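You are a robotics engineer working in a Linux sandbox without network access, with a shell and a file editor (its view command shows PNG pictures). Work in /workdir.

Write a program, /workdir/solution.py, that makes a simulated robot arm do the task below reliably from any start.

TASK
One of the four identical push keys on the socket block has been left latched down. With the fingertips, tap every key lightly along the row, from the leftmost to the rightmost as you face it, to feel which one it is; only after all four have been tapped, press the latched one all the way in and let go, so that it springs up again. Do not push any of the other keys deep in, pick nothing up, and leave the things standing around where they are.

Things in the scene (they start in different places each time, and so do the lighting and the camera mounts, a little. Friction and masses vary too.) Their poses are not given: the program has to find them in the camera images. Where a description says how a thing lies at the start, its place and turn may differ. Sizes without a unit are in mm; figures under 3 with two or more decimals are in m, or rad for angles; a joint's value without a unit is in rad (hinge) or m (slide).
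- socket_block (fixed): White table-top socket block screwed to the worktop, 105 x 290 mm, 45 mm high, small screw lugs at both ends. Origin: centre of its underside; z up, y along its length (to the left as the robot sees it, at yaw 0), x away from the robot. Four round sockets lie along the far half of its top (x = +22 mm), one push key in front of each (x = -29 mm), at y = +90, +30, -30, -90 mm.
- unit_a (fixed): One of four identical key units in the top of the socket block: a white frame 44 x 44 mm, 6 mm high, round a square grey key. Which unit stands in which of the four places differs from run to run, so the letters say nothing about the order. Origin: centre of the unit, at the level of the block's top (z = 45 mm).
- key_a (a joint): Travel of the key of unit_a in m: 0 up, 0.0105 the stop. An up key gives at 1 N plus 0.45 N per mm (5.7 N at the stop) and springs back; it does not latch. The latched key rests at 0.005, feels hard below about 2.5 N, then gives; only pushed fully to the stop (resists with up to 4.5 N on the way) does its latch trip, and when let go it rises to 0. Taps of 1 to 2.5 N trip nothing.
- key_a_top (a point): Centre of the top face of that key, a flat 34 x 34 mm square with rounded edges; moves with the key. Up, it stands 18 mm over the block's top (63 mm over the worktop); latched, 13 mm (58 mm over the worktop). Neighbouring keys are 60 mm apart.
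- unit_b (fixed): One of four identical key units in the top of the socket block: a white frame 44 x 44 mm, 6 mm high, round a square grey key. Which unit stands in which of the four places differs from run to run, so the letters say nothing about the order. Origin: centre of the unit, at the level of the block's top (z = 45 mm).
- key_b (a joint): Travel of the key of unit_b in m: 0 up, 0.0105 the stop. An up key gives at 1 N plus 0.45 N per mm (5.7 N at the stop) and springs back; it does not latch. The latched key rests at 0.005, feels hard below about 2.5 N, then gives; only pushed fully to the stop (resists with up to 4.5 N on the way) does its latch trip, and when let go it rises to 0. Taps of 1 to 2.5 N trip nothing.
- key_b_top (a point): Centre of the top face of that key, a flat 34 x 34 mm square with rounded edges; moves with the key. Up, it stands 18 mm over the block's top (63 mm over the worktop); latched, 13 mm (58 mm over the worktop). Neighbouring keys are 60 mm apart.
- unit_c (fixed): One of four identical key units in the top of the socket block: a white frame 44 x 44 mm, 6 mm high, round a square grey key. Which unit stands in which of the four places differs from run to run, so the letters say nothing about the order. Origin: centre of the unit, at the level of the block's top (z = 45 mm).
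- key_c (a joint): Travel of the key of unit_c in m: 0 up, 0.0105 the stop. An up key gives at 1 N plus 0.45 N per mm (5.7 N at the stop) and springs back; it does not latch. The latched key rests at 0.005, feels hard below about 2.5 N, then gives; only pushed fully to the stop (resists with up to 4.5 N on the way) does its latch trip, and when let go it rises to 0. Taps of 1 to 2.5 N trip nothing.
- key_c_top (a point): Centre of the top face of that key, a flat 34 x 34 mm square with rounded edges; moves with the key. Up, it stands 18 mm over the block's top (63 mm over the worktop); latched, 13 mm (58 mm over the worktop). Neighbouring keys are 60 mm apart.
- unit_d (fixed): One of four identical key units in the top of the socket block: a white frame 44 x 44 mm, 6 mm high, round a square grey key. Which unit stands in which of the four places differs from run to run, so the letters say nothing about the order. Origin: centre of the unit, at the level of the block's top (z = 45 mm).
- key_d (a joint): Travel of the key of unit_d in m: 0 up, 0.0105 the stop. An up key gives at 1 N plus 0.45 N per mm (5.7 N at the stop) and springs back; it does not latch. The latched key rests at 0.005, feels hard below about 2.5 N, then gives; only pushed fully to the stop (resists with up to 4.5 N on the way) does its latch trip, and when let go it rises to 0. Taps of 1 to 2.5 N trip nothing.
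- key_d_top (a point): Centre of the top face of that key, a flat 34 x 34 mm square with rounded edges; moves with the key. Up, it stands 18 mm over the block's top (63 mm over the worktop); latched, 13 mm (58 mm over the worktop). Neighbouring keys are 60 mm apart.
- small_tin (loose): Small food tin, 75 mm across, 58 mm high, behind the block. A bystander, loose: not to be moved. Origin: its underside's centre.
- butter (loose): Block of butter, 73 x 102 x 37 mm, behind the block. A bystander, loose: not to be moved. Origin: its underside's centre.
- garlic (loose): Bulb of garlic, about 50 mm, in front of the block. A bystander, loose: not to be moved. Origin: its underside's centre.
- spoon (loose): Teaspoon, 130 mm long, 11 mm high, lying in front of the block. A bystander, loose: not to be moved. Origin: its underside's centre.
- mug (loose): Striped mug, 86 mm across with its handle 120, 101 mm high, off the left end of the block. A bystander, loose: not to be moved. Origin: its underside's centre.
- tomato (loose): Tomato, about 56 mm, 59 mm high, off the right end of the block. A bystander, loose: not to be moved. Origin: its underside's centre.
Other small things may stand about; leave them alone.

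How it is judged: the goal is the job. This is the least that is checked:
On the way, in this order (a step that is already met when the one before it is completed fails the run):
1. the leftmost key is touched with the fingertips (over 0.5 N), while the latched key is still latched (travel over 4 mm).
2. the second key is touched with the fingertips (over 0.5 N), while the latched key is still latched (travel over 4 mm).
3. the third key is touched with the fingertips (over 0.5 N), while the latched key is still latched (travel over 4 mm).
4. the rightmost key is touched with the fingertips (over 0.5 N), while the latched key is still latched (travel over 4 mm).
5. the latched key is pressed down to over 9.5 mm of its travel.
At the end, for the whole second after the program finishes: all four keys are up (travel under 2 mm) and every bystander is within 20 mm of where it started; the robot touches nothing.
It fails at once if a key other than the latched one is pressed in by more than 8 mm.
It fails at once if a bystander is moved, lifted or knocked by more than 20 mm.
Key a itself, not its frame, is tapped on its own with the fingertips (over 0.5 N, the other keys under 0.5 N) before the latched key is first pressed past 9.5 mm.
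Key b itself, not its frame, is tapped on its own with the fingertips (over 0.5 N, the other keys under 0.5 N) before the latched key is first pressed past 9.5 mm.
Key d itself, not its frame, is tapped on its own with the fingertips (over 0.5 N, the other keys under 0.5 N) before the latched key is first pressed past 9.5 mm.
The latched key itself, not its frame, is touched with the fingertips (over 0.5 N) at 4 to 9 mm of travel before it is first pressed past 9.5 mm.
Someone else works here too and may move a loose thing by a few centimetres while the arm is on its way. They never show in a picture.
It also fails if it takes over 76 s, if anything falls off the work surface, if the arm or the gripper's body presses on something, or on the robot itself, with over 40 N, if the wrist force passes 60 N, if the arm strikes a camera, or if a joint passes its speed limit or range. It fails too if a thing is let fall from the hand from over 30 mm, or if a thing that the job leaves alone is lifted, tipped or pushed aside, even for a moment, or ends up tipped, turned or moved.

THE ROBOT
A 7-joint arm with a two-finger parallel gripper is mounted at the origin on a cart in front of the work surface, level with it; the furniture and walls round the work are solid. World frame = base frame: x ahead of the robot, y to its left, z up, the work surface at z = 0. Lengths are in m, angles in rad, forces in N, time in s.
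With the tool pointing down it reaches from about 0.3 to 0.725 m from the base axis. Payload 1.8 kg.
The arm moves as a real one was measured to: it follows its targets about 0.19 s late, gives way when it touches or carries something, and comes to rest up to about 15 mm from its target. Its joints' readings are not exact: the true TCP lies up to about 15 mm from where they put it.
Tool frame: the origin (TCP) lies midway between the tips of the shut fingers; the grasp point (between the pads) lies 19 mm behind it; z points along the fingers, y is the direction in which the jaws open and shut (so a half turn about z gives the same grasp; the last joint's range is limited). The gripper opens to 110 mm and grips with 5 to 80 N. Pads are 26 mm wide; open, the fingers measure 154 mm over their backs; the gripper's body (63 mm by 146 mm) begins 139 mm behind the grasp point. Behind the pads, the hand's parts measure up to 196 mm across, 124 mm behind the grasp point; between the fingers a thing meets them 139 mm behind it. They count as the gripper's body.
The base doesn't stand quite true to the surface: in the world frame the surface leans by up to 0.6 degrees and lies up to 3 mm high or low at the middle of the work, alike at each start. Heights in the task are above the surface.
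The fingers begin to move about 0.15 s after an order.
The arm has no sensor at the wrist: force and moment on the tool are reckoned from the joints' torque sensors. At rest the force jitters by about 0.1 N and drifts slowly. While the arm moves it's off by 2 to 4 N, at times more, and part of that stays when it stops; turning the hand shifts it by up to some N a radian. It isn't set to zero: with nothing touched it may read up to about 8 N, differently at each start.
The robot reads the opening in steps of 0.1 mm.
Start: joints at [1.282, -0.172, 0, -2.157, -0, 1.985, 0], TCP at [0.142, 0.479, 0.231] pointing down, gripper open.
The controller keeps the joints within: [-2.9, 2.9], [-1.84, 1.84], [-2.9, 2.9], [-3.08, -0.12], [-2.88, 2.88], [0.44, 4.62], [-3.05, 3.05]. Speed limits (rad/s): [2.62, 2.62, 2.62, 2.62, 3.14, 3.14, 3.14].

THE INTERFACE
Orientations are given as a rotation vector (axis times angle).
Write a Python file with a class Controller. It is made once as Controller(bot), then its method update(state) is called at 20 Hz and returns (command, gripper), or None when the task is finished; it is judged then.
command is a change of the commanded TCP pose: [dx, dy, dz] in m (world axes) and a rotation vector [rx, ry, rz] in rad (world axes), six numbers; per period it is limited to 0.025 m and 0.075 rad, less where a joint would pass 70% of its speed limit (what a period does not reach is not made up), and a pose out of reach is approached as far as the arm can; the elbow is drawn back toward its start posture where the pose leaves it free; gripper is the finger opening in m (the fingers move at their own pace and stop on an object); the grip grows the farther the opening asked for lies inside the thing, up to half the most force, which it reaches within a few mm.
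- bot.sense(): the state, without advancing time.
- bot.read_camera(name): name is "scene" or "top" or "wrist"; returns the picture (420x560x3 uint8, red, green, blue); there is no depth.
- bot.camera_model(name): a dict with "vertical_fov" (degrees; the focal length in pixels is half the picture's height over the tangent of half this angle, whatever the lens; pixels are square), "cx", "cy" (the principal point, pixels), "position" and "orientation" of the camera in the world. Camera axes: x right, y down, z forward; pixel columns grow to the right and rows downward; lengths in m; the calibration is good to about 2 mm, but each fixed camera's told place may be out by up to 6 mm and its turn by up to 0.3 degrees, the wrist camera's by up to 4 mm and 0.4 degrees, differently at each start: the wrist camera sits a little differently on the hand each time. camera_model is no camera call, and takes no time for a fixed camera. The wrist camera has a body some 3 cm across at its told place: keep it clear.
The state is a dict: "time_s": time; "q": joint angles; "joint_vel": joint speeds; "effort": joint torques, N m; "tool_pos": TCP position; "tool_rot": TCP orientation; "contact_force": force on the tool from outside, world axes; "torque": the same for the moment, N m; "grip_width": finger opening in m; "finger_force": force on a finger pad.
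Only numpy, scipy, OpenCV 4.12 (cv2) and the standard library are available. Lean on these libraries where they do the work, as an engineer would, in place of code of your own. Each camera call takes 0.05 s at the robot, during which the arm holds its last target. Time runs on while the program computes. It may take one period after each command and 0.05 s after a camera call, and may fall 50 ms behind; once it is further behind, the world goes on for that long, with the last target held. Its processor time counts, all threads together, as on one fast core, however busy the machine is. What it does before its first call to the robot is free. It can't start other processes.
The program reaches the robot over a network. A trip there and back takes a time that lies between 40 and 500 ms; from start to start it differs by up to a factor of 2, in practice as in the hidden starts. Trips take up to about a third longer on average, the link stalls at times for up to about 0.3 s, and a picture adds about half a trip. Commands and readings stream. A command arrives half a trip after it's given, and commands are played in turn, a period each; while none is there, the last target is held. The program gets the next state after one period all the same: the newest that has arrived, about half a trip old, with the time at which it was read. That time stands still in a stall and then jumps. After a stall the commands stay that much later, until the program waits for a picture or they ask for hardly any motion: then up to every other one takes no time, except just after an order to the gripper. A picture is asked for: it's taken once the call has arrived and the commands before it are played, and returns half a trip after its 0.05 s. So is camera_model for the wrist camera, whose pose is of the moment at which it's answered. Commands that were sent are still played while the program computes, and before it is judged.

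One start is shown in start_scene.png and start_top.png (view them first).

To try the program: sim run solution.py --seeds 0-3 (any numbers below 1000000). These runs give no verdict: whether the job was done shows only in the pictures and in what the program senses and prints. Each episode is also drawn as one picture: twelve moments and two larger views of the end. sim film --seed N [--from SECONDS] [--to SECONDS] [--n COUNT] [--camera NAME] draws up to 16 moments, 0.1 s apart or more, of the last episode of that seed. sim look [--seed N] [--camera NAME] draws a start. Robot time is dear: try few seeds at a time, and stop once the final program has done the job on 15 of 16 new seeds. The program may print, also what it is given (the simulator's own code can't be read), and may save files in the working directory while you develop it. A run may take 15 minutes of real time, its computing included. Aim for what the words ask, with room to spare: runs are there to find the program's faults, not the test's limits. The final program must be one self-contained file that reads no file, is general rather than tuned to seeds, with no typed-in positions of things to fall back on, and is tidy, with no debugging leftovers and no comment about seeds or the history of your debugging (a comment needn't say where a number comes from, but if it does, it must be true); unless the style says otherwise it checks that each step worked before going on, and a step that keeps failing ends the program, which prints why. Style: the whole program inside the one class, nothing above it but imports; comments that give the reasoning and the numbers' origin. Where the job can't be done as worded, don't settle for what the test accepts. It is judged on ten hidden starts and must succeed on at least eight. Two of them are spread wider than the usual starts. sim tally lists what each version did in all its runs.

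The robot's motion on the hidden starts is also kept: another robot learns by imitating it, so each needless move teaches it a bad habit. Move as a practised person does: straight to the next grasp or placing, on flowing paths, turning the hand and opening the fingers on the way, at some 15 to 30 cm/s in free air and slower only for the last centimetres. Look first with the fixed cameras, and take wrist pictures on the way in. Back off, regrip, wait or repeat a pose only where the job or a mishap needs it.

```bash
cd /workdir; ls -la; sim --help; nproc; python3 -c "import cv2,scipy,numpy;print(cv2.__version__,scipy.__version__,numpy.__version__)"
```

View /workdir/start_scene.png

View /workdir/start_top.png

```text
total 708
drwxr-xr-x  3 agent agent   4096 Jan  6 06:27 .
drwxr-xr-x 23 root  root    4096 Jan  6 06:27 ..
drwxr-xr-x  2 agent agent   4096 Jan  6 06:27 pics
-rw-r--r--  1 agent agent 403007 Jan  1  1970 start_scene.png
-rw-r--r--  1 agent agent 305412 Jan  1  1970 start_top.png
usage: sim [-h] {run,look,film,tally} ...

positional arguments:
  {run,look,film,tally}

options:
  -h, --help            show this help message and exit
4
4.12.0 1.16.1 2.3.5
```

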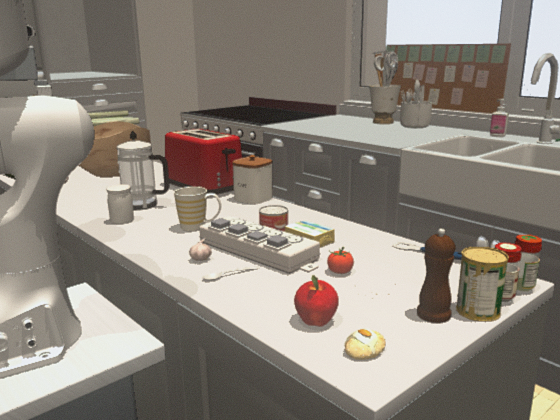

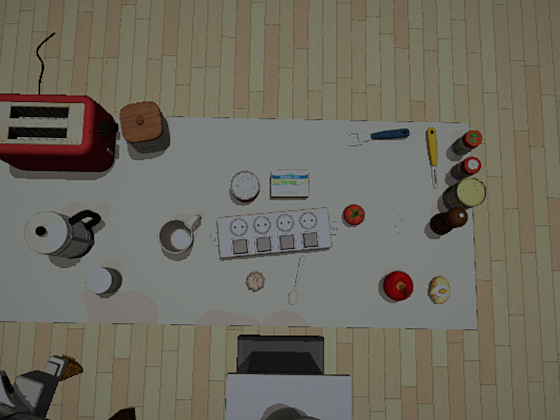

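```bash
cd /workdir; for c in run look film tally; do sim $c --help; done; sim look --seed 1 --camera top; sim look --seed 1 --camera wrist; ls pics
```

```text
usage: sim run [-h] [--seeds SEEDS] [--film] program

positional arguments:
  program

options:
  -h, --help     show this help message and exit
  --seeds SEEDS
  --film
usage: sim look [-h] [--seed SEED] [--camera CAMERA]

options:
  -h, --help       show this help message and exit
  --seed SEED
  --camera CAMERA
usage: sim film [-h] [--seed SEED] [--from START] [--to STOP] [--n N]
                [--camera CAMERA]

options:
  -h, --help       show this help message and exit
  --seed SEED
  --from START
  --to STOP
  --n N
  --camera CAMERA
usage: sim tally [-h] [program]

positional arguments:
  program

options:
  -h, --help  show this help message and exit
picture: /workdir/pics/look_1.png
picture: /workdir/pics/look_2.png
look_1.png
look_2.png
```

View /workdir/pics/look_1.png

View /workdir/pics/look_2.png

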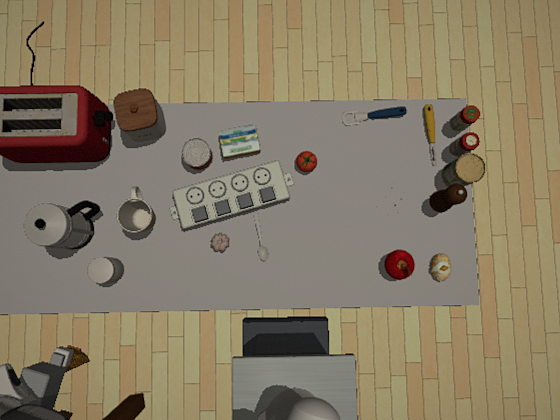

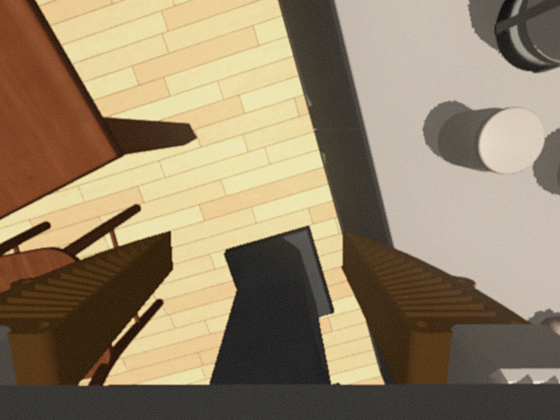

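```bash
cd /workdir; mkdir -p data; cat > probe0.py <<'E'
import numpy as np, cv2, pickle, os, time
class Controller:
    def __init__(s,bot):
        s.bot=bot
        st=bot.sense(); d={'st':st}
        for n in ('top','scene','wrist'):
            d[n]=bot.read_camera(n); d[n+'_m']=bot.camera_model(n)
            print(n,d[n+'_m'],bot.sense()['time_s'])
        print(st)
        k=len([f for f in os.listdir('/workdir/data') if f.startswith('s_')])
        pickle.dump(d,open('/workdir/data/s_%d_%d.pkl'%(k,os.getpid()),'wb'))
    def update(s,st): return None
E
sim run probe0.py --seeds 0-3; ls data
```

```text
seed 0: ran (2.65 s)
  peaks (forces smoothed over 0.04 s; joint_speed as a share of its limit): {'wrist_N': 0.04, 'joint_speed': 0.0}
  printed:
    top {'vertical_fov': 44.24958777407998, 'cx': 274.8641877246796, 'cy': 204.8142553762077, 'position': array([0.37475972, 0.05978522, 1.3710917 ]), 'orientation': array([-2.14713155,  2.14204059, -0.15132748])} 0.25
    scene {'vertical_fov': 43.54215311871498, 'cx': 274.2272085154583, 'cy': 214.26075275485965, 'position': array([-0.20135958, -0.83614364,  0.45059176]), 'orientation': array([-1.78795898,  0.69391871, -0.45545748])} 0.65
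    wrist {'vertical_fov': 61.157986467628206, 'cx': 280.87478592938095, 'cy': 213.92248280534525, 'position': array([0.17393284, 0.54129033, 0.4498114 ]), 'orientation': array([ 2.90003921, -0.42271414, -0.04474415])} 1.2583
    {'time_s': 0.0, 'q': array([ 1.28197416e+00, -1.71975285e-01,  2.51443544e-05, -2.15819255e+00,
           -8.25331140e-10,  1.98510315e+00,  4.90802172e-05]), 'joint_vel': array([-0.00088743,  0.00014277, -0.00045729,  0.00017006,  0.00027531,
            0.00117454,  0.00043245]), 'effort': array([ 7.72229509e-01, -2.79812227e+01,  6.22621844e-01,  2.54136797e+01,
            1.07266023e+00,  2.38012251e+00, -1.40627974e-02]), 'tool_pos': array([0.14224434, 0.47876869, 0.23056913]), 'tool_rot': array([ 2.51749081e+00,  1.87819994e+00, -1.39829552e-03]), 'contact_force': array([ 1.77750289,  0.98523986, -1.49519364]), 'torque': array([ 0.12918266, -0.36935808, -0.08935986]), 'finger_force': 0.0, 'grip_width': 0.11055799999999999}
seed 1: ran (2.48 s)
  peaks (forces smoothed over 0.04 s; joint_speed as a share of its limit): {'wrist_N': 0.04, 'joint_speed': 0.0}
  printed:
    top {'vertical_fov': 44.24958777407998, 'cx': 274.8641877246796, 'cy': 204.8142553762077, 'position': array([0.37454564, 0.04912015, 1.36654709]), 'orientation': array([-2.1384939 ,  2.18011295, -0.12958915])} 0.25
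    scene {'vertical_fov': 43.54215311871498, 'cx': 274.2272085154583, 'cy': 214.26075275485965, 'position': array([-0.18519436, -0.81777429,  0.45339953]), 'orientation': array([-1.7999402 ,  0.67612772, -0.47943446])} 0.5417
    wrist {'vertical_fov': 61.157986467628206, 'cx': 280.87478592938095, 'cy': 213.92248280534525, 'position': array([0.17392538, 0.54129335, 0.44981293]), 'orientation': array([ 2.90003938, -0.42271408, -0.04474432])} 1.0917
    {'time_s': 0.0, 'q': array([ 1.28200570e+00, -1.71946382e-01, -1.88373047e-05, -2.15822394e+00,
            8.90809299e-06,  1.98518656e+00, -1.32556898e-05]), 'joint_vel': array([-0.00078745,  0.00039666,  0.00084703,  0.00076149,  0.00036113,
            0.00065561,  0.00062831]), 'effort': array([ 1.98150716e-01, -2.71683745e+01,  9.89236501e-02,  2.60809340e+01,
            7.48160692e-01,  3.08972457e+00, -1.67207935e-02]), 'tool_pos': array([0.14225044, 0.4787801 , 0.23054718]), 'tool_rot': array([ 2.51746790e+00,  1.87827485e+00, -1.38396400e-03]), 'contact_force': array([-0.52493928, -2.67261371, -0.43232357]), 'torque': array([-0.09668571,  0.02022093, -0.08148818]), 'finger_force': 0.0, 'grip_width': 0.11055799999999999}
seed 2: ran (2.59 s)
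  peaks (forces smoothed over 0.04 s; joint_speed as a share of its limit): {'wrist_N': 0.04, 'joint_speed': 0.0}
  printed:
    top {'vertical_fov': 44.24958777407998, 'cx': 274.8641877246796, 'cy': 204.8142553762077, 'position': array([0.36075567, 0.04143253, 1.39534352]), 'orientation': array([-2.11116756,  2.17562331, -0.13962107])} 0.2833
    scene {'vertical_fov': 43.54215311871498, 'cx': 274.2272085154583, 'cy': 214.26075275485965, 'position': array([-0.20604297, -0.83649217,  0.45917205]), 'orientation': array([-1.8091817 ,  0.67027083, -0.48181703])} 0.625
    wrist {'vertical_fov': 61.157986467628206, 'cx': 280.87478592938095, 'cy': 213.92248280534525, 'position': array([0.17391547, 0.5412905 , 0.44981453]), 'orientation': array([ 2.90003929, -0.42271371, -0.04474422])} 1.2
    {'time_s': 0.0, 'q': array([ 1.28204815e+00, -1.71945303e-01,  1.44625300e-06, -2.15819549e+00,
           -2.54038045e-05,  1.98521187e+00,  7.76207733e-06]), 'joint_vel': array([ 0.00022239,  0.00066943,  0.0005186 , -0.00032834,  0.00027673,
            0.00030678,  0.00041698]), 'effort': array([ -0.17956831, -28.18241185,  -0.3245069 ,  25.97078499,
             0.62357599,   2.75702352,   0.0465044 ]), 'tool_pos': array([0.14223615, 0.47880612, 0.23056229]), 'tool_rot': array([ 2.51741887e+00,  1.87834651e+00, -1.28487359e-03]), 'contact_force': array([-0.15463438,  0.40669445, -1.74442725]), 'torque': array([0.03502417, 0.12596258, 0.02023486]), 'finger_force': 0.0, 'grip_width': 0.11055799999999999}
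seed 3: ran (2.97 s)
  peaks (forces smoothed over 0.04 s; joint_speed as a share of its limit): {'wrist_N': 0.04, 'joint_speed': 0.0}
  printed:
    top {'vertical_fov': 44.24958777407998, 'cx': 274.8641877246796, 'cy': 204.8142553762077, 'position': array([0.37601686, 0.04103507, 1.39029084]), 'orientation': array([-2.13724767,  2.16530363, -0.12740121])} 0.3333
    scene {'vertical_fov': 43.54215311871498, 'cx': 274.2272085154583, 'cy': 214.26075275485965, 'position': array([-0.19649923, -0.82484039,  0.46352251]), 'orientation': array([-1.81649075,  0.63377882, -0.48858967])} 0.7667
    wrist {'vertical_fov': 61.157986467628206, 'cx': 280.87478592938095, 'cy': 213.92248280534525, 'position': array([0.1739284 , 0.54129215, 0.4498123 ]), 'orientation': array([ 2.90003927, -0.42271418, -0.0447443 ])} 1.5333
    {'time_s': 0.0, 'q': array([ 1.28201756e+00, -1.71950977e-01, -3.00530803e-05, -2.15819907e+00,
            5.13540415e-05,  1.98516995e+00,  1.77067061e-05]), 'joint_vel': array([-1.34463362e-04,  8.04353657e-04, -2.60161627e-05, -1.69164071e-04,
           -5.44845726e-05, -2.79291552e-04,  3.27827356e-04]), 'effort': array([  0.34698461, -26.08665935,   0.16302538,  23.62837994,
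             0.8302216 ,   2.13144303,   0.06516465]), 'tool_pos': array([0.14223985, 0.4787888 , 0.23055976]), 'tool_rot': array([ 2.51754461e+00,  1.87823947e+00, -1.40608097e-03]), 'contact_force': array([0.9920295 , 1.14369174, 2.33431757]), 'torque': array([ 0.15195872, -0.11467705, -0.02136293]), 'finger_force': 0.0, 'grip_width': 0.11055799999999999}
4 run
s_0_935.pkl
s_1_940.pkl
s_2_937.pkl
s_3_939.pkl
```

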